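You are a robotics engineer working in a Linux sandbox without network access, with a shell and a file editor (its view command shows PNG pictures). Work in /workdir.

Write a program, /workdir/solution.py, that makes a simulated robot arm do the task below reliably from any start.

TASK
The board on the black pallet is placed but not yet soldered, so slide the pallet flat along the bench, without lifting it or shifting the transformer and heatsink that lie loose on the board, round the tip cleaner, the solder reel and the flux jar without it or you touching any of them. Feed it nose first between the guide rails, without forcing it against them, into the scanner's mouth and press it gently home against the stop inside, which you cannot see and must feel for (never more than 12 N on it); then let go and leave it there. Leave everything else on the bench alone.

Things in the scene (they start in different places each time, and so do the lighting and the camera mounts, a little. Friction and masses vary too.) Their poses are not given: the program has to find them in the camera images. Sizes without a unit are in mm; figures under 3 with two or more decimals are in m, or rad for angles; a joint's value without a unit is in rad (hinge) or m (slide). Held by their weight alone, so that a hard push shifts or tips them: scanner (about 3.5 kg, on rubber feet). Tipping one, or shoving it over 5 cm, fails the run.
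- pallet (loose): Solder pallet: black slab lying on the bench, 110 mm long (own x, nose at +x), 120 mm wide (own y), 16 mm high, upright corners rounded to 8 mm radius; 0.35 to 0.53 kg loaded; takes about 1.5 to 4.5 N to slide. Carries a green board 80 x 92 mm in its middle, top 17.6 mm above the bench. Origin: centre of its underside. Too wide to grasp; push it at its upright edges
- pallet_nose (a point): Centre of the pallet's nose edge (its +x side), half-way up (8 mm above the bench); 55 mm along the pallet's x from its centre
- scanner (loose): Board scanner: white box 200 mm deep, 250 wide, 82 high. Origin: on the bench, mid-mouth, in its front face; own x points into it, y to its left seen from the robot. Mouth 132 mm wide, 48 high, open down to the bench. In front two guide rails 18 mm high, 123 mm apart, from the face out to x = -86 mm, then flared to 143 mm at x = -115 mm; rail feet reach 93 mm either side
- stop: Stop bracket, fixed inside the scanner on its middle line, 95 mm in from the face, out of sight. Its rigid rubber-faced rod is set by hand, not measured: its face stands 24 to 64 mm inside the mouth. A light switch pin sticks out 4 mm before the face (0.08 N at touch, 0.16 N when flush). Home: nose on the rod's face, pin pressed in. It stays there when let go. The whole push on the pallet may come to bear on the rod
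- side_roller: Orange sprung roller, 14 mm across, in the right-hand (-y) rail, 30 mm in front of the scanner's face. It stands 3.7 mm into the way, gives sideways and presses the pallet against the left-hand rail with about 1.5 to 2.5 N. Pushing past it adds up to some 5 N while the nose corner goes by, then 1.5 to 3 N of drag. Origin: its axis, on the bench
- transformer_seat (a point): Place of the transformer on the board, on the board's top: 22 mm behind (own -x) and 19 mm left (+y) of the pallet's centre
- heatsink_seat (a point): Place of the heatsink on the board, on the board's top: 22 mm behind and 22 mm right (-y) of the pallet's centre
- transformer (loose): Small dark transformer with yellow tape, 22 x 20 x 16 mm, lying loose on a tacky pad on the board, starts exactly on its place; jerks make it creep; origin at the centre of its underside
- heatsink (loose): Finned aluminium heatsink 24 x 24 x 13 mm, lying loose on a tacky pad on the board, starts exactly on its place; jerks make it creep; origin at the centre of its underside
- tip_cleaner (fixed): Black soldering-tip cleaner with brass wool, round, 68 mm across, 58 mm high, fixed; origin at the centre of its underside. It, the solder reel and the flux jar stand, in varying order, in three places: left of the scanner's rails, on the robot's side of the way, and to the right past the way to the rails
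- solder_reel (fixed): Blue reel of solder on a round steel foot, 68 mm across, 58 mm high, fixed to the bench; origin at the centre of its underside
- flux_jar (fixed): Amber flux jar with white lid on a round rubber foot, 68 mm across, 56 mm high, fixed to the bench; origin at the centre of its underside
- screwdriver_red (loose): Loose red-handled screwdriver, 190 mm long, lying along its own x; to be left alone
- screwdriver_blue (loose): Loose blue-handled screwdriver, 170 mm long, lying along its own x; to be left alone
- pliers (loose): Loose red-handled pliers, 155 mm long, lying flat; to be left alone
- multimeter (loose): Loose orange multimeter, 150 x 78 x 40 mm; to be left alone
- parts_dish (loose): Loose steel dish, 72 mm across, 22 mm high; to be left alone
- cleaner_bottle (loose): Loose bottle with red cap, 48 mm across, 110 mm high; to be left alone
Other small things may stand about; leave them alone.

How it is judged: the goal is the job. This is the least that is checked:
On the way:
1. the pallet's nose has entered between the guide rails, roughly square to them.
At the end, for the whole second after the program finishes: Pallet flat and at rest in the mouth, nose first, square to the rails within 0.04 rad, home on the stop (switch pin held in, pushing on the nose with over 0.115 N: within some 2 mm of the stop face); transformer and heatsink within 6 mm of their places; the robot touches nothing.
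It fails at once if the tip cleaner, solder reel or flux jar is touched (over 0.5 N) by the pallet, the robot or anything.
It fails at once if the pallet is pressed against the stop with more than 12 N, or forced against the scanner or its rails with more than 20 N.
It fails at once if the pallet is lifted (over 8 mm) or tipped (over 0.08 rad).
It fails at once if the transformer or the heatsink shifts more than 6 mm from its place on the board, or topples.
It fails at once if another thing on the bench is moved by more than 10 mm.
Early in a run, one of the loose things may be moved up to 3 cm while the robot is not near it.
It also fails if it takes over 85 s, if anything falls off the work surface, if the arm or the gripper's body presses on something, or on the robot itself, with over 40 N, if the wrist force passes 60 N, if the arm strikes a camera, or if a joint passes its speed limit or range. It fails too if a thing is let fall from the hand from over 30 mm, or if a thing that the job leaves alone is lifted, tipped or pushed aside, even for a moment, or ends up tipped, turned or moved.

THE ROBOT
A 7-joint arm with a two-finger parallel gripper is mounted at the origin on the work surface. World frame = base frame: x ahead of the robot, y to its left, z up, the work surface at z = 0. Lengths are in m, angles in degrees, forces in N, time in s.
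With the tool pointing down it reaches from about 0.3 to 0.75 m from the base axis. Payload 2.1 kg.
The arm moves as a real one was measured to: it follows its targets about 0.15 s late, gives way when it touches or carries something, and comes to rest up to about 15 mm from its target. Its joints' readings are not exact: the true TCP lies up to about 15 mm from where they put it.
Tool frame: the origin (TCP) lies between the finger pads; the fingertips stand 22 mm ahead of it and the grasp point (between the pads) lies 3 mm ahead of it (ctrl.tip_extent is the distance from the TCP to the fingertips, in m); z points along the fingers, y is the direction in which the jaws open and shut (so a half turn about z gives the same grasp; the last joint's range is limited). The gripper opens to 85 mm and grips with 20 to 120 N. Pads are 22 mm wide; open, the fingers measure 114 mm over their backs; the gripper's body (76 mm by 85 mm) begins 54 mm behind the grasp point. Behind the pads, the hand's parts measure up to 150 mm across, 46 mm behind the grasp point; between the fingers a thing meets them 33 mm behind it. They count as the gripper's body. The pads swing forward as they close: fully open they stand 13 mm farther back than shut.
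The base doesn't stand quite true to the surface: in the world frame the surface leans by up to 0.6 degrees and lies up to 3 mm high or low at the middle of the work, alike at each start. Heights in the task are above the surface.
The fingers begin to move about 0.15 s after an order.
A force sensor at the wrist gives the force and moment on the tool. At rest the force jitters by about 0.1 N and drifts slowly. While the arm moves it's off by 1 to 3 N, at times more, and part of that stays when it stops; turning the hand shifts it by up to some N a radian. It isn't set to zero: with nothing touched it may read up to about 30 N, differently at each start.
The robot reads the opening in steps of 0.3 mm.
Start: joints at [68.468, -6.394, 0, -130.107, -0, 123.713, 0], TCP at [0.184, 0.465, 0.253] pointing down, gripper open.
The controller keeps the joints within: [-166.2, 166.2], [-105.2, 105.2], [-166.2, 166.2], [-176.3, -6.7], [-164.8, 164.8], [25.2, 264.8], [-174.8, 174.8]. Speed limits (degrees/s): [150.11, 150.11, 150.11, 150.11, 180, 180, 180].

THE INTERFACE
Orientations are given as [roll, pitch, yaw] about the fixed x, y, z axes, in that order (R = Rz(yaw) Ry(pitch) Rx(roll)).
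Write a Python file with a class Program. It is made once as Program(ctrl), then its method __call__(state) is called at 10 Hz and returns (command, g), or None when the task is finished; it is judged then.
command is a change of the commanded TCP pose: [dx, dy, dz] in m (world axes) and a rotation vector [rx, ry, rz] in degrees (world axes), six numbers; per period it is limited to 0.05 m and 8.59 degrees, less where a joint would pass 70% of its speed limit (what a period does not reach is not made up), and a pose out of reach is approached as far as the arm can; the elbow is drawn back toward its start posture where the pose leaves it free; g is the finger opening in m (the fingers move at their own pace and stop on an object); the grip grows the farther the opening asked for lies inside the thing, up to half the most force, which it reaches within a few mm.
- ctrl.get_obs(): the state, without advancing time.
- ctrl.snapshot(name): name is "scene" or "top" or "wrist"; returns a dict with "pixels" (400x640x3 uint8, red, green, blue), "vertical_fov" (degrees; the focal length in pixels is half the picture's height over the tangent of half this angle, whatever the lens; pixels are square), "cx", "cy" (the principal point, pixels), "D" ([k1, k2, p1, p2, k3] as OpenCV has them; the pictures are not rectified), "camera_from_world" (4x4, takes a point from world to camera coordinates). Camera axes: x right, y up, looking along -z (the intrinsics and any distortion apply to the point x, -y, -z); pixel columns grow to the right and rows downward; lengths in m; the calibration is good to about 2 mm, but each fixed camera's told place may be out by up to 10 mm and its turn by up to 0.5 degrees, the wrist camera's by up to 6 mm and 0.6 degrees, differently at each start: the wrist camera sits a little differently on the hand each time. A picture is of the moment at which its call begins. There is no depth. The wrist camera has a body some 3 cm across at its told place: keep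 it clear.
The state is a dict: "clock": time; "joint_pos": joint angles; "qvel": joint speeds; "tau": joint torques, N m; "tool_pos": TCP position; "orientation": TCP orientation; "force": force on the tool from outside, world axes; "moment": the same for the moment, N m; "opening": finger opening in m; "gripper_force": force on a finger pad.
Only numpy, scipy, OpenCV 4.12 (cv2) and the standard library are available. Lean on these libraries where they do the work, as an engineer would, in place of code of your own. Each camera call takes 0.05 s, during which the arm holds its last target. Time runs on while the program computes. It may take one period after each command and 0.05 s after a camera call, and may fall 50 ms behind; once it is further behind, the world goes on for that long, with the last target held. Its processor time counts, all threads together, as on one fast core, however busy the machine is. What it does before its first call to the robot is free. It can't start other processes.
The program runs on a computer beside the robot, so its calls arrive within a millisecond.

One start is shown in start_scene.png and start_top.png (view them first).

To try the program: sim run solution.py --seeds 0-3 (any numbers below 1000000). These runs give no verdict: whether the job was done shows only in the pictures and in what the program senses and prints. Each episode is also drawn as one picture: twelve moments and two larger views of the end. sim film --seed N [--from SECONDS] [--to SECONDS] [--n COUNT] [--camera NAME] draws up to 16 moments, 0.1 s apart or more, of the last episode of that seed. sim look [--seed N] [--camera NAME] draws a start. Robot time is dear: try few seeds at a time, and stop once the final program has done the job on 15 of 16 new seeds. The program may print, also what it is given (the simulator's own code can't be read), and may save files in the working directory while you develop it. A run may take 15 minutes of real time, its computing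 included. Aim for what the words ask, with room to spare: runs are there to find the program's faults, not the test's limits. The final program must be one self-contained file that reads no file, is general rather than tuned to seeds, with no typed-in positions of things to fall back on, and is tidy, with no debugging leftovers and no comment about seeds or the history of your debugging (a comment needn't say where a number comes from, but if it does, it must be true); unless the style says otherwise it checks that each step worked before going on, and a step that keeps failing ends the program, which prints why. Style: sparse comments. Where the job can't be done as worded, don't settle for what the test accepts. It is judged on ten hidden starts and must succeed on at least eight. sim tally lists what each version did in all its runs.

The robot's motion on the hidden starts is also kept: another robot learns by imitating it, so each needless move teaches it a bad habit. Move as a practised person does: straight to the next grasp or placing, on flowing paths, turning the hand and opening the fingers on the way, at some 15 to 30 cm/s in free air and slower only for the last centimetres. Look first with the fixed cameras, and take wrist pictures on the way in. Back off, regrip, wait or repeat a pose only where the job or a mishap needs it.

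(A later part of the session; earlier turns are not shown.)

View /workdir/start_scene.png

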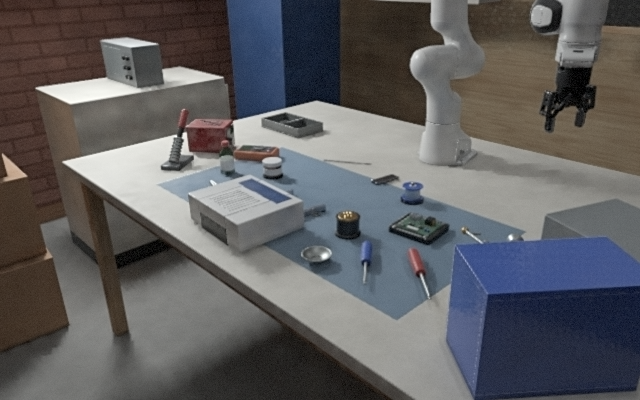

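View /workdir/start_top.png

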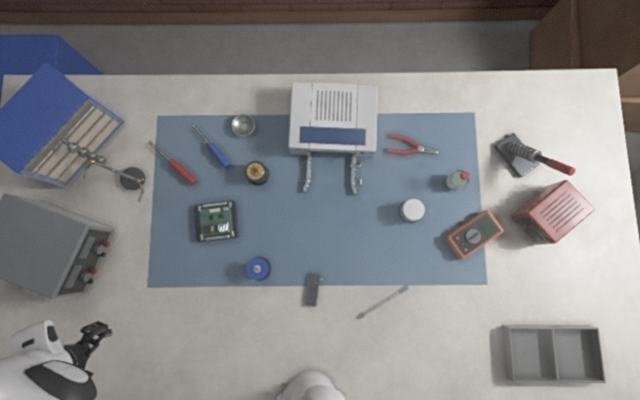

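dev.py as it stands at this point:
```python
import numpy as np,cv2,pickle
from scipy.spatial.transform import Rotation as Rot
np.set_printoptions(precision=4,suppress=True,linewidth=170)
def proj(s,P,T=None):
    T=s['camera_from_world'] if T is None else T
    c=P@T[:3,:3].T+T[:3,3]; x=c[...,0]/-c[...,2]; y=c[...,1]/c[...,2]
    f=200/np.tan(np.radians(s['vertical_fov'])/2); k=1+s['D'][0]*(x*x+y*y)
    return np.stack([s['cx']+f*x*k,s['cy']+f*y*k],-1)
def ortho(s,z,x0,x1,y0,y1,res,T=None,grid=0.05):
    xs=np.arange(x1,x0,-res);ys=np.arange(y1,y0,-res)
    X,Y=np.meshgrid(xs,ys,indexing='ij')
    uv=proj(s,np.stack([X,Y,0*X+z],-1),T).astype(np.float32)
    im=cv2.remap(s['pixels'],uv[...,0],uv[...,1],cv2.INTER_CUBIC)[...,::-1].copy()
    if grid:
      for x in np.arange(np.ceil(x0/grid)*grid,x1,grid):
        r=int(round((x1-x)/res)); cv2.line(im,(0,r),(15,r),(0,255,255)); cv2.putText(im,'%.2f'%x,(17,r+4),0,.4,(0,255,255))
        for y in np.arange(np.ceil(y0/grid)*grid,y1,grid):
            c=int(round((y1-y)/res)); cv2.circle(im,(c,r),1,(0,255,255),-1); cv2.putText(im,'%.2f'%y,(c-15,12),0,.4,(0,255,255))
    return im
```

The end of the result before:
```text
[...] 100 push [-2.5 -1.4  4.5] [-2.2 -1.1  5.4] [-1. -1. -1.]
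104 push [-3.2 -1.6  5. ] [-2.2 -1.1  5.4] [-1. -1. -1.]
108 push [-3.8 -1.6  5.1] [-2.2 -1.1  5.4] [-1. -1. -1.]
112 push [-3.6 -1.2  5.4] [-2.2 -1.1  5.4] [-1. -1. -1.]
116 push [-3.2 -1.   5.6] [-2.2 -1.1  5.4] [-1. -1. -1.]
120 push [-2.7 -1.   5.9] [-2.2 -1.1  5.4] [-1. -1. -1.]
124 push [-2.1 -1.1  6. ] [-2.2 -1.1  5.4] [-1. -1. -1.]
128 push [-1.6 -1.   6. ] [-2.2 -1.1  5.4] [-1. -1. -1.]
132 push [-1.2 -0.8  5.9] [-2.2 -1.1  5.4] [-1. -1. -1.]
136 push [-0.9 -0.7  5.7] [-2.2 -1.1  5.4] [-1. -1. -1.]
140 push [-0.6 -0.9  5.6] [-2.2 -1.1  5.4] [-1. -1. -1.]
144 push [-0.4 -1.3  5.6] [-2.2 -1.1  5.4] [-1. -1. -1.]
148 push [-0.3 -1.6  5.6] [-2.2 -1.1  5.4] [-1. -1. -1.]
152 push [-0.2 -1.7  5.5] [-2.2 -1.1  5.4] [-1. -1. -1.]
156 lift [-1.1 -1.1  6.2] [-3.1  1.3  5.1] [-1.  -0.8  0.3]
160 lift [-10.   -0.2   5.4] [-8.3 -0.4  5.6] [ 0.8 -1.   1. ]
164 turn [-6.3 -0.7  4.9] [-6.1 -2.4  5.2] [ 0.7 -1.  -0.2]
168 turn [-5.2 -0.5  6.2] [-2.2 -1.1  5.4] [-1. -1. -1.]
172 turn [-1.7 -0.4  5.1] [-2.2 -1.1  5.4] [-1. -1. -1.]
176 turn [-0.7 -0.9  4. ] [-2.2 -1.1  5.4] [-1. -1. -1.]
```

```bash
cd /workdir; cat > vis.py <<'E'
"""Slide the solder pallet sideways to the scanner's axis, then feed it home with both fingertips."""
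import cv2
import numpy as np
from scipy.interpolate import CubicHermiteSpline, CubicSpline
from scipy.optimize import least_squares
from scipy.spatial.transform import Rotation

cv2.setNumThreads(1)
MM = 1e-3

HALF_LENGTH, HALF_WIDTH, CORNER = 55 * MM, 60 * MM, 8 * MM
RAIL_TIP = -115 * MM
STOP_RANGE = (24 * MM, 64 * MM)
OBSTACLE_RADIUS = 34 * MM
LABEL_X, LABEL_HALF = 37 * MM, (23 * MM, 90 * MM)  # blue label on the scanner's lid
LID = 82 * MM

OPENING = 60 * MM
TIP = 16 * MM  # TCP to fingertips at that opening
PAD = 11 * MM  # half a pad's width
TIP_HEIGHT = 6.5 * MM

GREEN = np.array([-0.5, 1.0, -0.5])
BLUE = np.array([-1.0, 0.0, 1.0])
DARK = -np.ones(3) / 3


class Failure(Exception):
    pass


def frame(x=0.0, y=0.0, yaw=0.0, z=0.0):
    c, s = np.cos(yaw), np.sin(yaw)
    return np.array([[c, -s, 0, x], [s, c, 0, y], [0, 0, 1, z], [0, 0, 0, 1.0]])


def apply(T, points):
    return np.asarray(points) @ T[:3, :3].T + T[:3, 3]


def planar(T):
    return np.array([T[0, 3], T[1, 3], np.arctan2(T[1, 0], T[0, 0])])


def compose(a, b):
    return planar(frame(*a) @ frame(*b))


def relative(a, b):
    return planar(np.linalg.inv(frame(*a)) @ frame(*b))


class View:
    def __init__(self, shot, shift=0.0):
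        self.rgb = cv2.GaussianBlur(shot["pixels"].astype(np.float32), (0, 0), 0.7)
        T = np.linalg.inv(shot["camera_from_world"])
        self.rotation, self.position = T[:3, :3], T[:3, 3] + shift
        self.size = np.array(self.rgb.shape[1::-1])
        self.focal = self.size[1] / 2 / np.tan(np.radians(shot["vertical_fov"]) / 2)
        self.centre = np.array([shot["cx"], shot["cy"]])
        self.lens = shot["D"]

    def project(self, points):
        c = (points - self.position) @ self.rotation
        x, y = np.clip(c[..., 0] / -c[..., 2], -1.5, 1.5), np.clip(c[..., 1] / c[..., 2], -1.5, 1.5)
        k1, k2, p1, p2, k3 = self.lens
        r2 = x * x + y * y
        k = 1 + r2 * (k1 + r2 * (k2 + r2 * k3))
        u = x * k + 2 * p1 * x * y + p2 * (r2 + 2 * x * x)
        v = y * k + 2 * p2 * x * y + p1 * (r2 + 2 * y * y)
        return self.centre + self.focal * np.stack([u, v], -1)

    def contains(self, pixels, margin=2):
        return np.all((pixels > margin) & (pixels < self.size - 1 - margin), -1)

    def sample(self, pixels):
        return cv2.remap(self.rgb, pixels.astype(np.float32), None, cv2.INTER_LINEAR,
                         borderMode=cv2.BORDER_REPLICATE)

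    def plan_view(self, centre, half, z, step):
        """Rectify the level plane z; returns the picture, its cells' x and y, and which are seen."""
        xy = centre + grid(half, step)
        pixels = self.project(np.dstack([xy, np.full(xy.shape[:2], z)]))
        return self.sample(pixels), xy, self.contains(pixels)


def grid(half, step):
    nx, ny = (int(h / step) for h in half)
    return np.dstack(np.mgrid[-nx:nx + 1, -ny:ny + 1]) * step


def edge(a, b, outward, colour, count):
    """Rows of point, direction, outward side and the colour that is stronger inside; a, b in mm."""
    a, b = np.array(a) * MM, np.array(b) * MM
    rest = np.r_[(b - a) / np.linalg.norm(b - a), outward, colour]
    return np.c_[np.linspace(a, b, count), np.tile(rest, (count, 1))]


def fit_edges(view, edges, base, sigma, reaches, contrast=1.5):
    """Move the frame `base` until its edges meet the picture's.

    sigma is the prior spread of its shift and turn (0: fixed), reaches the search lengths in pixels.
    Returns the frame and, for each edge point, whether it was matched and whether it was in view.
    """
    sigma = np.array(sigma, float)
    free = sigma > 0
    points, along, outward, colour = np.split(edges, 4, axis=1)

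    def moved(x):
        d = np.zeros(6)
        d[free] = x * sigma[free]
        T = np.eye(4)
        T[:3, :3], T[:3, 3] = cv2.Rodrigues(d[3:])[0], d[:3]
        return base @ T

    x = np.zeros(free.sum())
    rows = np.arange(len(edges))
    for reach in reaches:
        T = moved(x)
        at, ahead, out = (view.project(apply(T, points + d * MM)) for d in (0, along, outward))
        normal = (ahead - at)[:, ::-1] * [1, -1]
        normal *= np.sign(np.sum(normal * (out - at), 1))[:, None]
        normal /= np.linalg.norm(normal, axis=1)[:, None] + 1e-9
        steps = np.arange(-reach - 2, reach + 3)
        profile = np.einsum("nkc,nc->nk", view.sample(at[:, None] + steps[:, None] * normal[:, None]), colour)
        drop = (profile[:, :-2] - profile[:, 2:]) / 2
        best = drop[:, 1:-1].argmax(1) + 1
        before, peak, after = (drop[rows, best + k] for k in (-1, 0, 1))
        offset = steps[best + 1] + np.clip((before - after) / (2 * (before + after - 2 * peak) - 1e-6), -1, 1)
        target = at + offset[:, None] * normal
        seen = view.contains(at, 4)
        found = seen & view.contains(target) & (peak > contrast)

        def miss(x):
            return np.sum((view.project(apply(moved(x), points)) - target) * normal, 1)

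        if found.sum() < 6:
            return T, found & False, seen
        x = least_squares(lambda x: np.r_[miss(x)[found], 0.5 * x], x, loss="cauchy",
                          f_scale=max(0.6, reach / 5), max_nfev=8, xtol=1e-3, ftol=1e-3).x
    return moved(x), found & (np.abs(miss(x)) < 1.2), seen


def rectangle(half_x, half_y, span_x, span_y, z, colour, count):
    """Edges of a level rectangle in the order +x, -x, +y, -y; z is one height for each."""
    return np.vstack(
        [edge((s * half_x, -span_y, h), (s * half_x, span_y, h), (s, 0, 0), colour, count)
         for s, h in zip((1, -1), z[:2])]
        + [edge((-span_x, s * half_y, h), (span_x, s * half_y, h), (0, s, 0), colour, count)
           for s, h in zip((1, -1), z[2:])])


def pallet_edges(view, base):
    x, y, _ = apply(np.linalg.inv(base), view.position)
    # Where an upright side faces the camera, the outline is its lower edge.
    z = [0 if out else 16 for out in (x > HALF_LENGTH, x < -HALF_LENGTH, y > HALF_WIDTH, y < -HALF_WIDTH)]
    return np.vstack([rectangle(40, 46, 27, 36, [17.6] * 4, GREEN, 14),
                      rectangle(55, 60, 44, 50, z, -BLUE / 2 + DARK / 8, 14)])


def rail_edges(side):
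    corners = np.array([(-8, 61.5), (-86, 61.5), (-115, 71.5), (-111.7, 81), (-84.3, 71.5), (-8, 71.5)])
    parts = []
    for a, b in zip(corners, corners[1:]):
        length = np.linalg.norm(b - a)
        d = (b - a) / length
        a, b = a + 2 * d, b - 2 * d
        parts.append(edge((a[0], side * a[1], 18), (b[0], side * b[1], 18), (-d[1], side * d[0], 0),
                          -BLUE / 2 - DARK / 4, int(5 + length / 6)))
    return np.vstack(parts)


def finger_edges(opening):
    parts = []
    for s in (1, -1):
        y = s * opening / 2 / MM
        parts += [edge((-9, y, 0), (8, y, 0), (0, -s, 0), DARK, 10),
                  edge((-11, y + 0.6 * s, 0), (-11, y + 1.8 * s, 0), (-1, 0, 0), DARK, 5)]
    return np.vstack(parts)


def best_match(maps, xy, templates, half, step, yaws):
    """Best planar pose of templates(x, y), one for each map, and its score."""
    cells = grid((half, half), step)
    best = (-np.inf, None)
    for yaw in yaws:
        x, y = np.moveaxis(cells @ frame(yaw=yaw)[:2, :2], -1, 0)
        score = sum(cv2.filter2D(m.astype(np.float32), -1, t.astype(np.float32), borderType=cv2.BORDER_CONSTANT)
                    for m, t in zip(maps, templates(x, y)))
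        k = np.unravel_index(score.argmax(), score.shape)
        if score[k] > best[0]:
            best = (score[k], np.r_[xy[k], yaw])
    return best


def box(x, y, half_x, half_y):
    return (np.abs(x) < half_x) & (np.abs(y) < half_y)


def tint(picture, colour):
    return picture @ colour / (picture.mean(2) + 10)


def match_board(view, centre, half, z, yaws):
    step = 3 * MM
    picture, xy, seen = view.plan_view(centre, half, z + 17.6 * MM, step)
    green = (np.clip(tint(picture, GREEN) / 0.2, 0, 1) - 0.4) * seen

    def template(x, y):
        board = box(x, y, 40 * MM, 46 * MM)
        seats = box(x + 22 * MM, y - 19 * MM, 11 * MM, 10 * MM) | box(x + 22 * MM, y + 22 * MM, 12 * MM, 12 * MM)
        rim = box(x, y, HALF_LENGTH, HALF_WIDTH) & ~board
        return [(board - 2.0 * seats - 0.5 * rim) / board.sum()]

    return best_match([green], xy, template, 80 * MM, step, yaws)


def find_pallet(view, centre, half, yaws):
    score, pose = match_board(view, centre, half, 0.0, yaws)
    base = frame(*pose)
    T, matched, _ = fit_edges(view, pallet_edges(view, base), base, [0.005, 0.005, 0, 0, 0, 0.1], (3, 2, 2))
    return planar(T) if score > 0.2 and matched.mean() > 0.5 else None


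def find_scanner(view, centre, half, yaws):
    step = 5 * MM
    picture, xy, _ = view.plan_view(centre, half, LID, step)
    blue = np.clip((tint(picture, BLUE) - 0.1) / 0.4, 0, 1)

    def template(x, y):
        label = box(x, y, *LABEL_HALF)
        lid = box(x, y, LABEL_HALF[0] + 12 * MM, LABEL_HALF[1] + 25 * MM) & ~label
        return [label / label.sum() - lid / lid.sum()]

    score, pose = best_match([blue], xy, template, 125 * MM, step, yaws)
    hx, hy = np.array(LABEL_HALF) / MM
    edges = rectangle(hx, hy, hx - 7, hy - 7, [LID / MM] * 4, BLUE / 2 + DARK / 2, 20)
    T, matched, _ = fit_edges(view, edges, frame(*pose), [0.005, 0.005, 0, 0, 0, 0.1], (4, 2, 2))
    return compose(planar(T), (-LABEL_X, 0, 0)) if score > 0.4 and matched.mean() > 0.7 else None


def find_obstacles(view, pallet, scanner):
    """Centres of the three round things that stand about the way."""
    step = 2.5 * MM
    mouth = compose(scanner, (RAIL_TIP, 0, 0))
    picture, xy, _ = view.plan_view(mouth[:2], (0.32, 0.42), 35 * MM, step)
    gx, gy = (cv2.Sobel(np.log(picture + 10), -1, dx, 1 - dx) / 8 for dx in (0, 1))
    xx, yy, cross = (gx * gx).sum(2), (gy * gy).sum(2), (gx * gy).sum(2)
    norm = xx + yy + 0.06 ** 2
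    x, y = np.moveaxis(grid((0.045, 0.045), step), -1, 0)
    ring = np.exp(-0.5 * ((np.hypot(x, y) - 32 * MM) / (2.5 * MM)) ** 2)
    ring, angle = ring / ring.sum(), 2 * np.arctan2(y, x)
    score = (cv2.filter2D((xx - yy) / norm, -1, ring * np.cos(angle))
             + cv2.filter2D(2 * cross / norm, -1, ring * np.sin(angle)))
    in_scanner = (xy - scanner[:2]) @ frame(*scanner)[:2, :2]
    score[(in_scanner[..., 0] > 30 * MM) | (np.linalg.norm(xy - pallet[:2], axis=2) > 0.7)] = 0
    score[np.linalg.norm(xy - pallet[:2], axis=2) < HALF_WIDTH + OBSTACLE_RADIUS] = 0
    found = []
    while score.max() > 0.15:
        centre = xy[np.unravel_index(score.argmax(), score.shape)]
        found.append(np.r_[centre, score.max()])
        score[np.linalg.norm(xy - centre, axis=2) < 2 * OBSTACLE_RADIUS] = 0
    return np.array(found)
E
cat > t1.py <<'E'
from dev import *
from vis import *
import time
I=[]
for i in range(1,14):
    st,d=pickle.load(open(f'd/start{i}.pkl','rb'));t0=time.time()
    v=View(d['top']);c=np.array([.55,0])
    s=find_scanner(v,c,(.35,.6),np.radians(np.arange(-30,31,5)))
    p=find_pallet(v,c,(.3,.6),np.radians(np.arange(-30,31,5)))
    o=find_obstacles(v,p,s);t0=time.time()-t0
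    sc=[match_board(v,p[:2],(.1,.1),0,[p[2]+k*np.pi/2])[0] for k in range(4)]
    T,m,_=fit_edges(v,np.vstack([rail_edges(1),rail_edges(-1)]),frame(*s),[.01,.01,0,0,0,.03],(3,2,2))
    b=frame(*compose(s,(LABEL_X,0,0)));r=[]
    for k in range(4):
        e=rectangle(23,90,16,83,[82]*4,BLUE/2+DARK/2,20)[20*k:20*k+20]
        r.append(planar(np.linalg.inv(b)@fit_edges(v,e,b,[.01*(k<2),.01*(k>1),0,0,0,0],(3,2))[0])[k//2]*1e3)
    print(i,'%.2f'%t0,p,s,np.round(sc,2),o[:,2].round(2),relative(s,planar(T))*[1e3,1e3,57],m.mean().round(2),np.round(r,1))
    im=ortho(d['top'],0.03,0.22,0.85,-0.4,0.5,0.0017,grid=0)
    px=lambda q:(int(round((.5-q[1])/.0017)),int(round((.85-q[0])/.0017)))
    for q in o: cv2.circle(im,px(q),20,(0,0,255))
    for q in apply(frame(*p),pallet_edges(v,frame(*p))[:,:3]):cv2.circle(im,px(q),0,(0,255,255))
    for q in apply(frame(*s),np.vstack([rail_edges(1),rail_edges(-1)])[:,:3]):cv2.circle(im,px(q),0,(0,0,255))
    I.append(im)
cv2.imwrite('m.png',np.vstack([np.hstack(I[i:i+3]) for i in (0,3,6,9)]))
E
python3 t1.py
cat > t2.py <<'E'
from dev import *
from vis import *
import time
L=pickle.load(open('d/p1b.pkl','rb'))
def hand(st):
    T=np.eye(4);T[:3,:3]=Rot.from_euler('xyz',st['orientation'],degrees=True).as_matrix()@np.diag([1,-1,-1]);T[:3,3]=st['tool_pos']-TIP*T[:3,2];return T
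D=[]
for i,e in enumerate(L[:60]):
    if 'wrist' in e:
        H=hand(e['st']);T,m,_=fit_edges(View(e['wrist']),finger_edges(e['st']['opening']),H,[.006]*3+[0]*3,(18,18,5,3),4)
        D.append((np.linalg.inv(H)@T)[:3,3]);print(i,e['st']['opening'],D[-1]*1e3,m.mean())
d=np.median(D,0);p=np.array([.48,.298,-.03]);z=0;ok=False
S=np.array([.6708,-.043,.1]);S=None
for i,e in enumerate(L):
    if 'wrist' in e:
        t0=time.time();H=hand(e['st']);v=View(e['wrist'],-H[:3,:3]@d)
        if i>103 and i<154: p=compose(planar(H),rel)
        sc=0
        if not ok: sc,q=match_board(v,p[:2],(.12,.12),z,[p[2]])
        else: q=p
        b=frame(*q,z);T,m,s=fit_edges(v,pallet_edges(v,b),b,[.005,.005,.008,.012,.012,.03],(10,4,2))
        ok=m.sum()>40
        if ok: p=planar(T);z=T[2,3];rel=relative(planar(H),p)
        tipz=apply(np.linalg.inv(T),H[:3,3])*1e3
        print(i,e['tag'],round(sc,2),T[:3,3]*1e3,(Rot.from_matrix(T[:3,:3]).as_euler('xyz',degrees=True)).round(1),m.sum(),s.sum(),tipz.round(1),'%.3f'%(time.time()-t0),end=' ')
        if i>125:
            s0=np.array([.697,-.058,.103]);b=T@frame(*relative(p,s0))@frame(-.1,.066)
            R_,m,s=fit_edges(v,rail_edges(1)-np.r_[-.1,.066,[0]*10],b,[.008,.008,0,0,0,.005],(16,6,3))
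            print(planar(R_)*[1e3,1e3,57.3],m.sum(),s.sum(),end='')
        print()
E
python3 t2.py
```

View /workdir/m.png

```text
1 0.72 [ 0.4756  0.301  -0.0501] [ 0.6732 -0.0467  0.1076] [0.22 0.13 0.14 0.13] [0.85 0.74 0.58 0.28 0.27 0.26 0.25 0.24 0.21 0.2  0.2  0.19 0.19 0.17 0.16 0.15 0.15] [-1.622   4.0366 -0.0178] 0.99 [ 1.3 -1.2  7.5 -0.4]
0 0.085428 [ 4.7827 -2.8895  9.632 ] 0.9666666666666667
3 0.079326 [ 4.6273 -2.9111  7.5293] 0.9666666666666667
6 0.060003 [ 4.54   -2.8983  1.8542] 1.0
9 0.060003 [ 4.5467 -2.9004  1.8708] 1.0
12 0.060003 [ 4.5069 -2.9034  1.858 ] 1.0
15 0.060003 [ 4.5228 -2.8916  1.8844] 1.0
18 0.060003 [ 4.5765 -2.9064  1.7556] 1.0
21 0.060003 [ 4.599  -2.9106  1.7057] 1.0
23 0.060003 [ 4.5999 -2.9053  1.7206] 1.0
26 0.060003 [ 4.599  -2.9052  1.7276] 1.0
29 0.060003 [ 4.6045 -2.915   1.72  ] 1.0
32 0.060003 [ 4.6125 -2.9136  1.6623] 1.0
35 0.060003 [ 4.6157 -2.909   1.671 ] 1.0
36 0.060003 [ 4.6125 -2.9142  1.6478] 1.0
37 0.060003 [ 4.6407 -2.905   1.6148] 1.0
42 0.060003 [ 4.6254 -2.8997  1.6404] 1.0
47 0.060003 [ 4.6405 -2.8982  1.5778] 1.0
52 0.060003 [ 4.6664 -2.9083  1.4978] 1.0
57 0.060003 [ 4.682  -2.9055  1.4383] 1.0
0 start 0.16 [503.407  291.4666   5.9632] [-0.  -0.  -1.6] 19 56 [-324.7  164.4  229.1] 0.045 
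3 fly 0.16 [505.0686 291.3216   3.9535] [ 0.1  0.  -1.6] 23 56 [-326.3  165.1  230.6] 0.056 
6 fly 0.18 [501.0829 290.9009   7.5812] [-0.3 -0.2 -2. ] 30 61 [-296.2  153.6  217.5] 0.041 
9 fly 0.27 [499.194  289.8859   8.341 ] [ 0.  -2.2 -1.9] 49 87 [-228.3  141.6  191.2] 0.058 
12 fly 0 [497.6529 288.3189   7.6475] [ 0.1 -1.8 -1.7] 68 100 [-154.9  125.9  153.1] 0.058 
15 fly 0 [494.9386 286.2735  10.6811] [ 0.1  0.9 -1.6] 54 75 [-88.6 114.  107.7] 0.044 
18 fly 0 [496.4941 284.7213   5.5947] [-0.1 -0.3 -1.6] 66 72 [-35.9 104.3  88.2] 0.032 
21 fly 0 [496.5794 284.3712   4.4994] [-0.1 -1.  -1.7] 64 69 [-17.6 105.1  79.3] 0.025 
23 fly 0 [496.7991 284.3477   4.2891] [-0.1 -1.4 -1.6] 60 67 [-17.7 107.3  80. ] 0.026 
26 down 0 [496.7377 284.2915   4.3101] [ 0.1 -1.4 -1.6] 63 66 [-18.2 107.9  79.3] 0.026 
29 down 0 [496.2807 284.7136   4.1919] [ 0.  -0.9 -1.5] 65 65 [-20.3 106.3  60.2] 0.029 
32 down 0 [495.7526 285.5019   3.9644] [ 0.2 -0.9 -1.5] 59 60 [-20.4 105.5  30.1] 0.033 
35 down 0 [495.6853 285.6013   3.6777] [ 0.1 -1.4 -1.5] 59 59 [-19.6 106.5  25.5] 0.027 
36 down 0 [495.7236 285.5945   3.6997] [ 0.3 -1.2 -1.4] 59 59 [-19.5 107.   25.4] 0.026 
37 touch 0 [495.7047 285.5515   3.7399] [ 0.1 -1.2 -1.4] 58 58 [-19.6 107.1  25.6] 0.026 
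42 touch 0 [495.6686 285.5903   3.6846] [ 0.1 -1.3 -1.5] 57 58 [-20.4 106.7  23.6] 0.025 
47 touch 0 [495.5632 285.683    3.6646] [ 0.2 -1.1 -1.4] 58 58 [-20.5 106.5  18.2] 0.024 
52 touch 0 [495.4864 285.8037   3.5338] [ 0.2 -1.4 -1.4] 56 56 [-20.7 106.1  13.5] 0.025 
57 touch 0 [495.378  285.9386   3.4396] [ 0.3 -1.3 -1.4] 56 56 [-20.9 105.8   8.4] 0.028 
62 touch 0 [495.3    285.9619   3.4698] [ 0.1 -1.4 -1.4] 56 56 [-20.9 105.6   3.9] 0.030 
67 touch 0 [495.2841 286.0049   3.2776] [ 0.2 -1.5 -1.4] 56 56 [-20.7 105.6   2.1] 0.029 
74 hold 0 [495.1731 285.9461   3.1876] [ 0.2 -1.4 -1.4] 56 56 [-20.7 105.5   1.8] 0.027 
76 hold 0 [495.1896 285.9487   3.2231] [ 0.2 -1.4 -1.4] 56 56 [-20.7 105.5   1.9] 0.027 
79 up 0 [495.2039 285.9385   3.1981] [ 0.2 -1.4 -1.4] 56 56 [-20.7 105.5   1.9] 0.028 
82 up 0 [495.2962 285.9597   3.4314] [ 0.1 -1.4 -1.4] 56 56 [-20.1 106.3   2.7] 0.030 
85 up 0 [495.3587 285.8723   3.43  ] [ 0.1 -1.5 -1.5] 54 54 [-17.2 109.    5.4] 0.025 
86 up 0 [495.3779 285.8822   3.3613] [ 0.2 -1.3 -1.4] 54 54 [-17.1 109.1   5.1] 0.029 
89 contact 0 [495.4068 285.8641   3.3457] [ 0.3 -1.2 -1.4] 54 54 [-17.  108.9   5. ] 0.027 
92 contact 0 [495.2609 285.7583   3.2118] [ 0.1 -1.7 -1.4] 56 56 [-13.8 104.6   5.1] 0.029 
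95 contact 0 [494.8846 285.686    3.0988] [-0.1 -1.8 -1.5] 64 64 [-13.3  92.8   2.9] 0.027 
98 contact 0 [494.5109 285.6977   2.9881] [-0.2 -1.7 -1.4] 72 72 [-13.8  80.5   3.8] 0.030 
100 push 0 [494.4054 285.7221   2.8767] [-0.2 -1.7 -1.5] 72 74 [-14.3  76.6   4.3] 0.028 
102 push 0 [494.3531 285.7199   2.9117] [-0.3 -1.7 -1.5] 72 75 [-14.4  75.6   4.1] 0.029 
104 push 0 [494.1473 284.6601   2.8891] [-0.3 -1.7 -1.9] 72 76 [-14.3  73.1   3.9] 0.032 
106 push 0 [493.6043 278.9891   2.7788] [-0.3 -1.7 -2.7] 72 76 [-14.5  72.6   4. ] 0.031 
108 push 0 [493.7168 269.3602   2.6706] [-0.3 -1.7 -2.5] 72 76 [-14.5  72.6   3.9] 0.028 
110 push 0 [493.8356 257.702    2.5397] [-0.2 -1.6 -2.3] 72 76 [-14.5  72.6   3.8] 0.024 
112 push 0 [493.8609 243.953    2.4633] [-0.3 -1.7 -2. ] 72 76 [-14.5  72.6   4. ] 0.027 
114 push 0 [493.8605 228.4794   2.3261] [-0.3 -1.6 -1.7] 72 76 [-14.5  72.6   4. ] 0.027 
116 push 0 [493.7867 211.4913   2.1856] [-0.4 -1.5 -1.3] 72 76 [-14.5  72.6   4. ] 0.027 
118 push 0 [493.6622 193.329    2.069 ] [-0.4 -1.5 -0.9] 72 76 [-14.5  72.6   3.9] 0.024 
120 push 0 [493.4724 174.2226   1.9156] [-0.4 -1.5 -0.5] 72 76 [-14.5  72.6   4. ] 0.027 
122 push 0 [493.2869 154.4643   1.7632] [-0.3 -1.4 -0.1] 72 76 [-14.5  72.6   3.9] 0.027 
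124 push 0 [493.0885 134.3631   1.6768] [-0.4 -1.4  0.4] 73 76 [-14.5  72.6   4.1] 0.028 
126 push 0 [492.9513 114.0391   1.5326] [-0.4 -1.3  0.9] 73 76 [-14.5  72.6   4.2] 0.028 [590.7042  -2.6299   5.903 ] 0 0
128 push 0 [492.9237  93.572    1.3528] [-0.3 -1.4  1.3] 73 76 [-14.5  72.6   4.4] 0.029 [590.7038  -2.6311   5.9031] 0 0
130 push 0 [492.8708  73.4774   1.2225] [-0.2 -1.2  1.8] 73 76 [-14.5  72.6   4.4] 0.030 [590.7155  -2.6319   5.9028] 0 0
132 push 0 [492.8072  54.0409   1.0913] [-0.3 -1.3  2.3] 73 76 [-14.5  72.6   4.7] 0.029 [590.7139  -2.6319   5.9027] 0 0
134 push 0 [492.7383  35.5082   0.9829] [-0.3 -1.2  2.7] 73 76 [-14.5  72.6   4.9] 0.030 [590.7159  -2.6321   5.9026] 0 9
136 push 0 [492.6602  18.1459   0.9148] [-0.4 -1.1  3.1] 73 76 [-14.5  72.6   5.1] 0.027 [590.7226  -2.6322   5.9023] 0 19
138 push 0 [492.5868   2.2053   0.867 ] [-0.5 -1.1  3.5] 74 76 [-14.6  72.6   5.3] 0.029 [590.7247  -2.6324   5.9023] 0 21
140 push 0 [492.5119 -12.0117   0.7653] [-0.4 -1.1  3.8] 73 76 [-14.6  72.6   5.3] 0.025 [591.9879  -2.2119   6.1509] 0 21
142 push 0 [492.4256 -24.2902   0.7397] [-0.5 -1.2  4.1] 73 76 [-14.6  72.6   5.6] 0.026 [590.7266  -2.6335   5.9022] 0 23
144 push 0 [492.3777 -34.3898   0.711 ] [-0.5 -1.2  4.3] 72 76 [-14.5  72.6   5.6] 0.027 [591.5266  -2.8417   6.2552] 0 24
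146 push 0 [492.3271 -42.1079   0.6739] [-0.4 -1.1  4.5] 72 76 [-14.6  72.6   5.6] 0.026 [587.3031  -9.6614   5.9639] 9 25
148 push 0 [492.2864 -47.1952   0.6334] [-0.5 -1.1  4.6] 72 76 [-14.6  72.6   5.7] 0.028 [586.874   -9.5801   5.9515] 10 25
150 push 0 [492.2569 -49.4811   0.6499] [-0.5 -1.1  4.7] 72 76 [-14.6  72.7   5.6] 0.027 [584.6148  -9.3806   5.9301] 9 28
152 push 0 [492.2609 -49.5608   0.6294] [-0.5 -1.1  4.7] 72 76 [-14.6  72.6   5.7] 0.024 [586.7323  -9.6973   5.9678] 10 25
153 push 0 [492.2498 -49.6223   0.6438] [-0.5 -1.2  4.6] 72 76 [-14.6  72.6   5.7] 0.026 [584.8095  -9.4357   5.9362] 8 28
155 lift 0 [492.2561 -49.9022   0.6448] [-0.5 -1.1  4.6] 72 76 [-14.6  72.7   5.7] 0.026 [586.8783  -9.65     5.9634] 11 25
157 lift 0 [492.3162 -50.0077   0.7154] [-0.5 -1.1  4.6] 74 76 [-11.4  72.7  11. ] 0.026 [584.3105  -9.1843   5.9371] 7 33
159 lift 0 [492.5049 -50.5506   0.9883] [-0.6 -1.3  4.5] 79 79 [-4.4 75.3 32.6] 0.026 [597.0402 -12.8743   5.8899] 26 43
161 lift 0 [492.7078 -51.3672   1.3076] [-0.8 -1.2  4.5] 79 80 [-3.7 79.6 60.6] 0.030 [581.2685 -10.8696   8.2644] 11 60
163 turn 0 [492.8904 -51.7548   1.5495] [-0.8 -1.1  4.5] 79 80 [-6.8 82.  76.1] 0.024 [554.1279  -4.3045   5.1851] 0 60
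165 turn 0 [492.8425 -51.6002   1.3463] [-0.6 -1.5  4.6] 76 80 [-8.  81.6 75.2] 0.025 [590.3975  -2.7049   5.9475] 0 59
167 turn 0 [492.1461 -51.4137   1.3365] [-0.7 -1.   4.5] 95 98 [-17.9  71.5  74.4] 0.029 [599.0139 -14.2876   6.8496] 52 53
169 turn 0 [491.3322 -50.9823   0.9856] [-0.5 -1.4  4.6] 105 112 [-32.4  56.6  75.4] 0.030 [597.7134 -14.1556   7.0109] 58 59
171 turn 0 [490.2302 -50.3907   0.6867] [-0.2 -1.4  4.6] 86 112 [-50.3  39.8  76.4] 0.034 [590.717   -2.634    5.9023] 0 51
173 turn 0 [490.0709 -49.4689   0.5367] [ 0.2 -3.1  4.7] 80 112 [-67.   22.5  79.5] 0.034 [590.5844  -2.645    5.9037] 0 0
175 turn 0 [489.8984 -48.7287   0.8309] [ 0.1 -4.6  4.8] 52 106 [-81.    6.3  82.7] 0.039 [590.4027  -2.66     5.9056] 0 0
177 turn 0 [495.0704 -42.1647 -14.0964] [ 0.3 -0.4  5.1] 45 101 [-104.6  -10.2   92.1] 0.035 [590.7407  -2.6324   5.9019] 0 0
Traceback (most recent call last):
  File "/workdir/t1.py", line 10, in <module>
    o=find_obstacles(v,p,s);t0=time.time()-t0
  File "/workdir/vis.py", line 256, in find_obstacles
    score[(in_scanner[..., 0] > 30 * MM) | (np.linalg.norm(xy - pallet[:2], axis=2) > 0.7)] = 0
                                                                ~~~~~~^^^^
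TypeError: 'NoneType' object is not subscriptable
```

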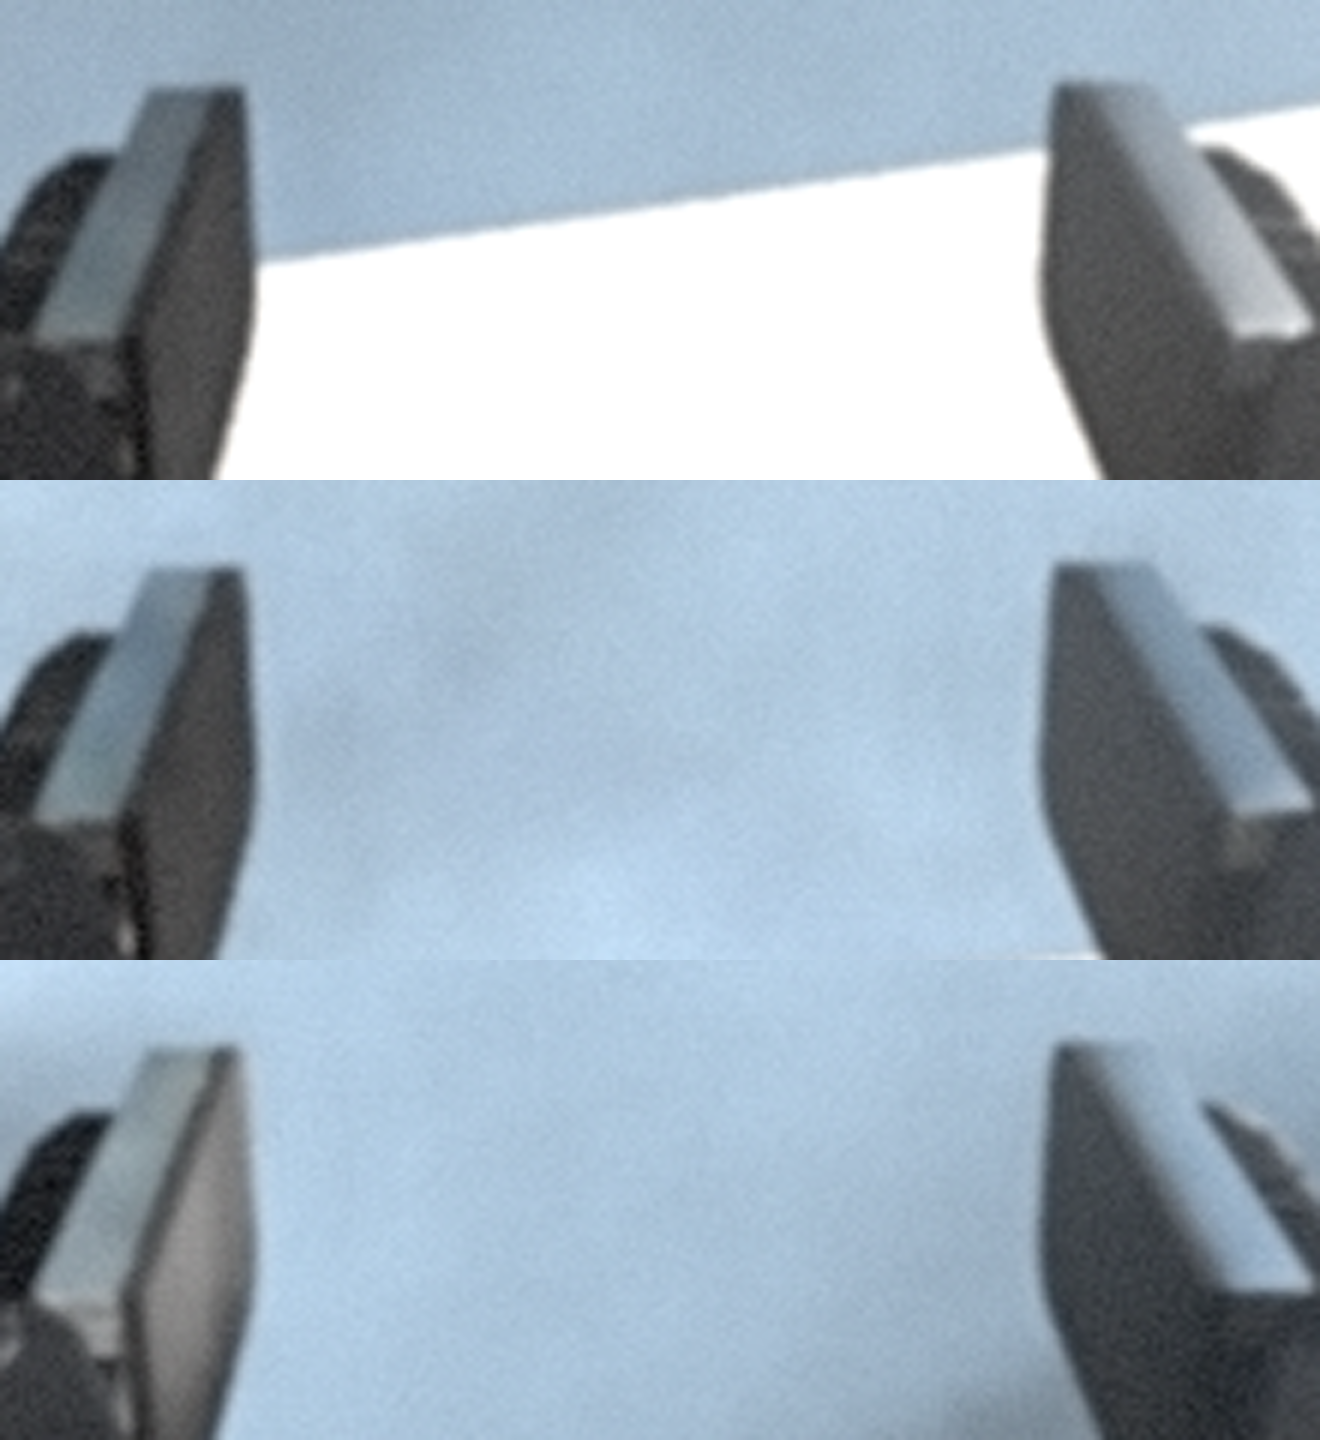

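```bash
cd /workdir; sed -i 's/37 \* MM, (23 \* MM, 90 \* MM)/38.5 * MM, (24 * MM, 94 * MM)/; s/score > 0.2 and matched.mean() > 0.5/score > 0.0 and matched.mean() > 0.3/; s/while score.max() > 0.15/while score.max() > 0.3/' vis.py; sed -i 's/rectangle(23,90,16,83/rectangle(24,94,16,83/; s/    print(i,/    print(fit_edges(v,pallet_edges(v,frame(*p)),frame(*p),[.005,.005,0,0,0,.1],(2,))[1].mean().round(2),i,/' t1.py; python3 t1.py
```

View /workdir/m.png

```text
0.6 1 0.93 [ 0.4756  0.301  -0.0501] [ 0.6714 -0.0434  0.1073] [0.22 0.13 0.14 0.13] [0.83 0.74 0.57] [-0.1717  0.4847 -0.0016] 0.99 [ 0.2 -0.2  0.   0. ]
0.58 2 0.67 [ 0.5008  0.3115 -0.2328] [ 0.6795 -0.1057 -0.1037] [0.13 0.06 0.08 0.04] [0.89 0.78 0.57 0.35 0.35 0.34] [-0.8068 -0.2414 -0.0139] 0.98 [ 0.6 -0.5  0.7 -0.7]
0.61 3 0.71 [ 0.469   0.287  -0.1857] [ 0.6697 -0.1179  0.0215] [0.21 0.12 0.14 0.1 ] [0.84 0.83 0.6  0.47 0.33 0.31] [-0.7952  0.0832  0.0422] 0.99 [ 0.6 -0.7  0.8 -0.8]
0.55 4 0.67 [ 0.4924  0.2901 -0.1734] [ 0.6813 -0.0873 -0.1085] [0.18 0.1  0.12 0.08] [0.84 0.75 0.6  0.4  0.34 0.32 0.3 ] [ 0.5518 -0.1422 -0.0073] 0.99 [ 0.4 -0.4 -0.4  0.4]
0.68 5 0.65 [ 0.4722  0.288  -0.2453] [ 0.684  -0.0673 -0.059 ] [0.24 0.14 0.16 0.12] [0.84 0.84 0.58] [-0.1382  0.3588 -0.0421] 1.0 [ 0.5 -0.5  0.  -0. ]
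Traceback (most recent call last):
  File "/workdir/t1.py", line 10, in <module>
    o=find_obstacles(v,p,s);t0=time.time()-t0
  File "/workdir/vis.py", line 245, in find_obstacles
    mouth = compose(scanner, (RAIL_TIP, 0, 0))
  File "/workdir/vis.py", line 46, in compose
    return planar(frame(*a) @ frame(*b))
                  ~~~~~^^^^
TypeError: vis.frame() argument after * must be an iterable, not NoneType
```

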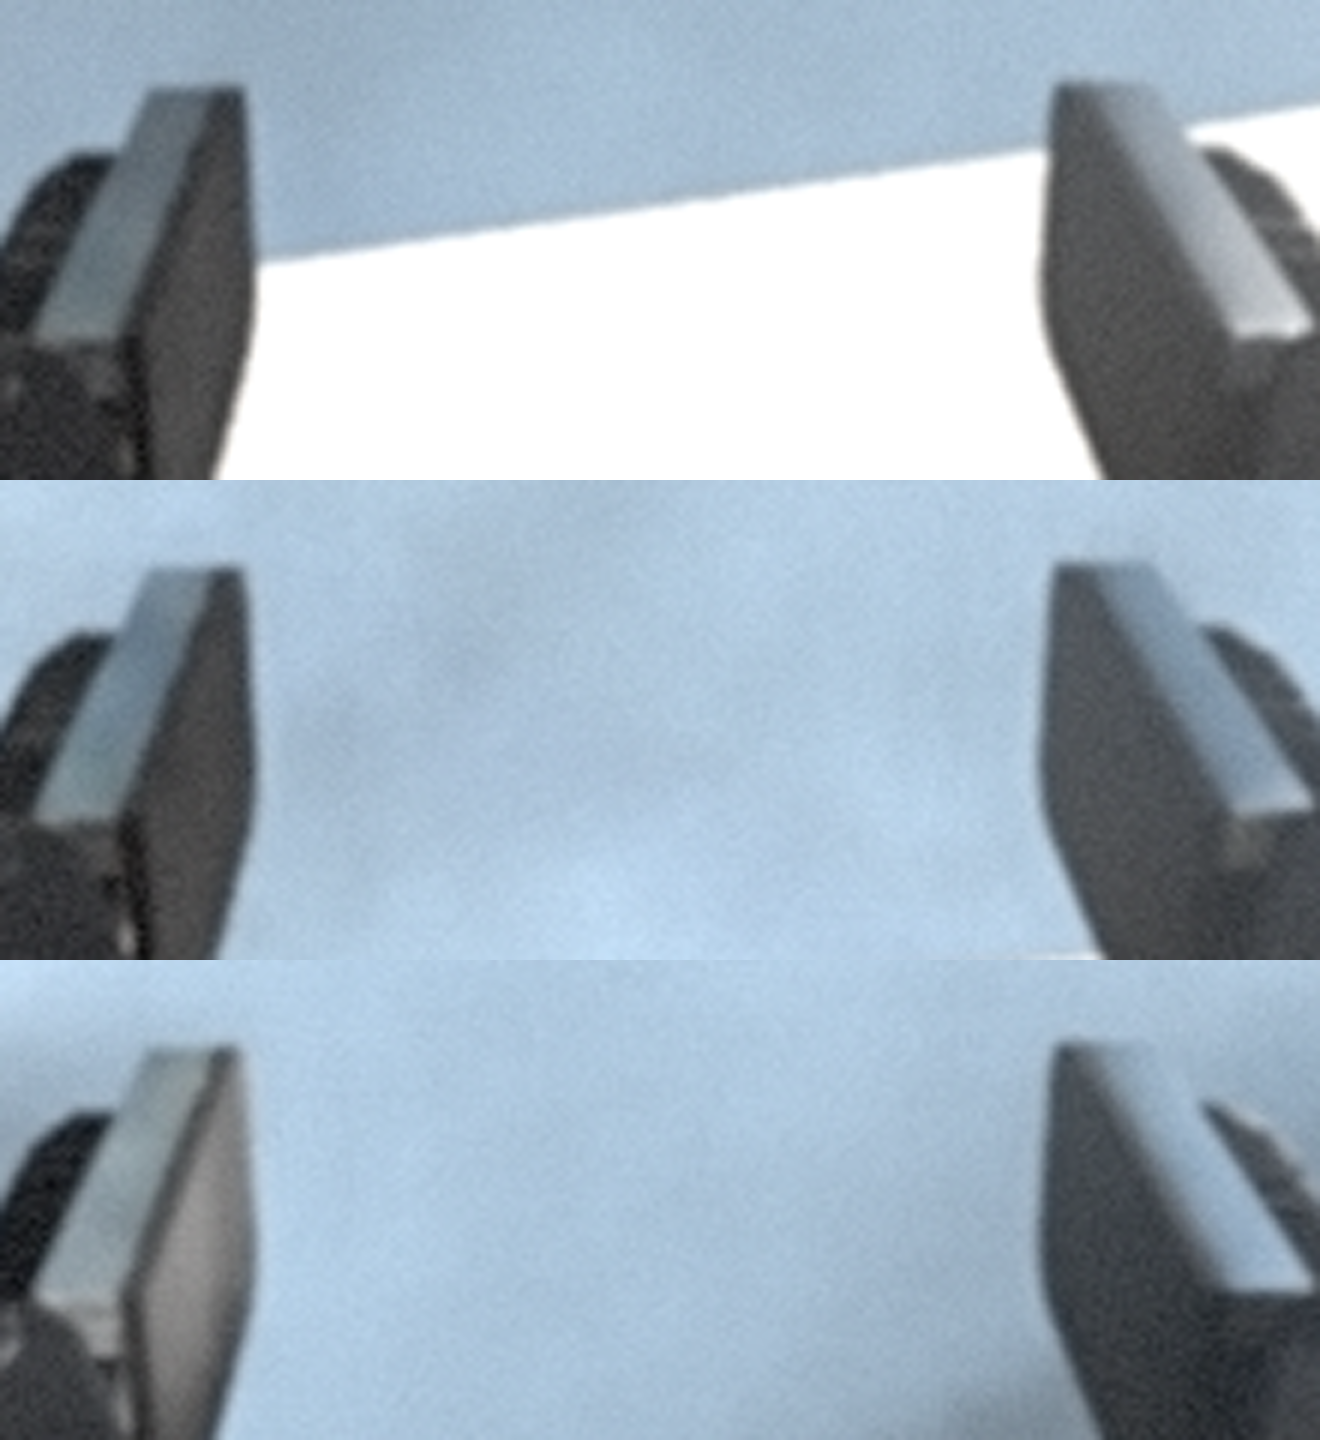

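```bash
cd /workdir; python3 -c "
from dev import *
from vis import *
I=[]
for i in (1,2,6,9,12):
    st,d=pickle.load(open(f'd/start{i}.pkl','rb'));v=View(d['top'])
    p=find_pallet(v,np.array([.55,0]),(.3,.6),np.radians(np.arange(-30,31,5)))
    g=grid((.08,.08),.0005);im=v.sample(v.project(apply(frame(*p),np.dstack([g,0*g[...,0]+.017]))))
    c=lambda a:np.dstack([np.clip(a,0,255)]*3)
    I.append(np.vstack([np.clip(im[...,::-1]*1.6,0,255),c(128+tint(im,GREEN)*400),c(128+tint(im,BLUE)*250)]))
    P=v.plan_view(np.array([.72,-.08]),(.1,.2),LID,.005)[0];t=tint(P,BLUE);print(np.percentile(t,[5,25,50,75,95]),np.percentile(P.mean(2),[5,50,95]))
cv2.imwrite('m.png',np.hstack(I))"
```

View /workdir/m.png

```text
[-0.0404 -0.0311  0.0356  0.186   0.3703] [103.0644 142.827  197.4053]
[-0.0373 -0.0316  0.1044  0.1926  0.4364] [ 73.0736 112.6189 184.4122]
[-0.0457 -0.0366  0.0572  0.1442  0.2746] [ 66.8942 113.5802 183.7336]
[-0.0498 -0.0216  0.1505  0.2031  0.4488] [ 85.028  124.5727 183.6966]
[-0.0217 -0.016   0.0646  0.2074  0.3016] [ 95.5537 136.6051 203.8528]
[ WARN:0@2.544] global loadsave.cpp:1063 imwrite_ Unsupported depth image for selected encoder is fallbacked to CV_8U.
```

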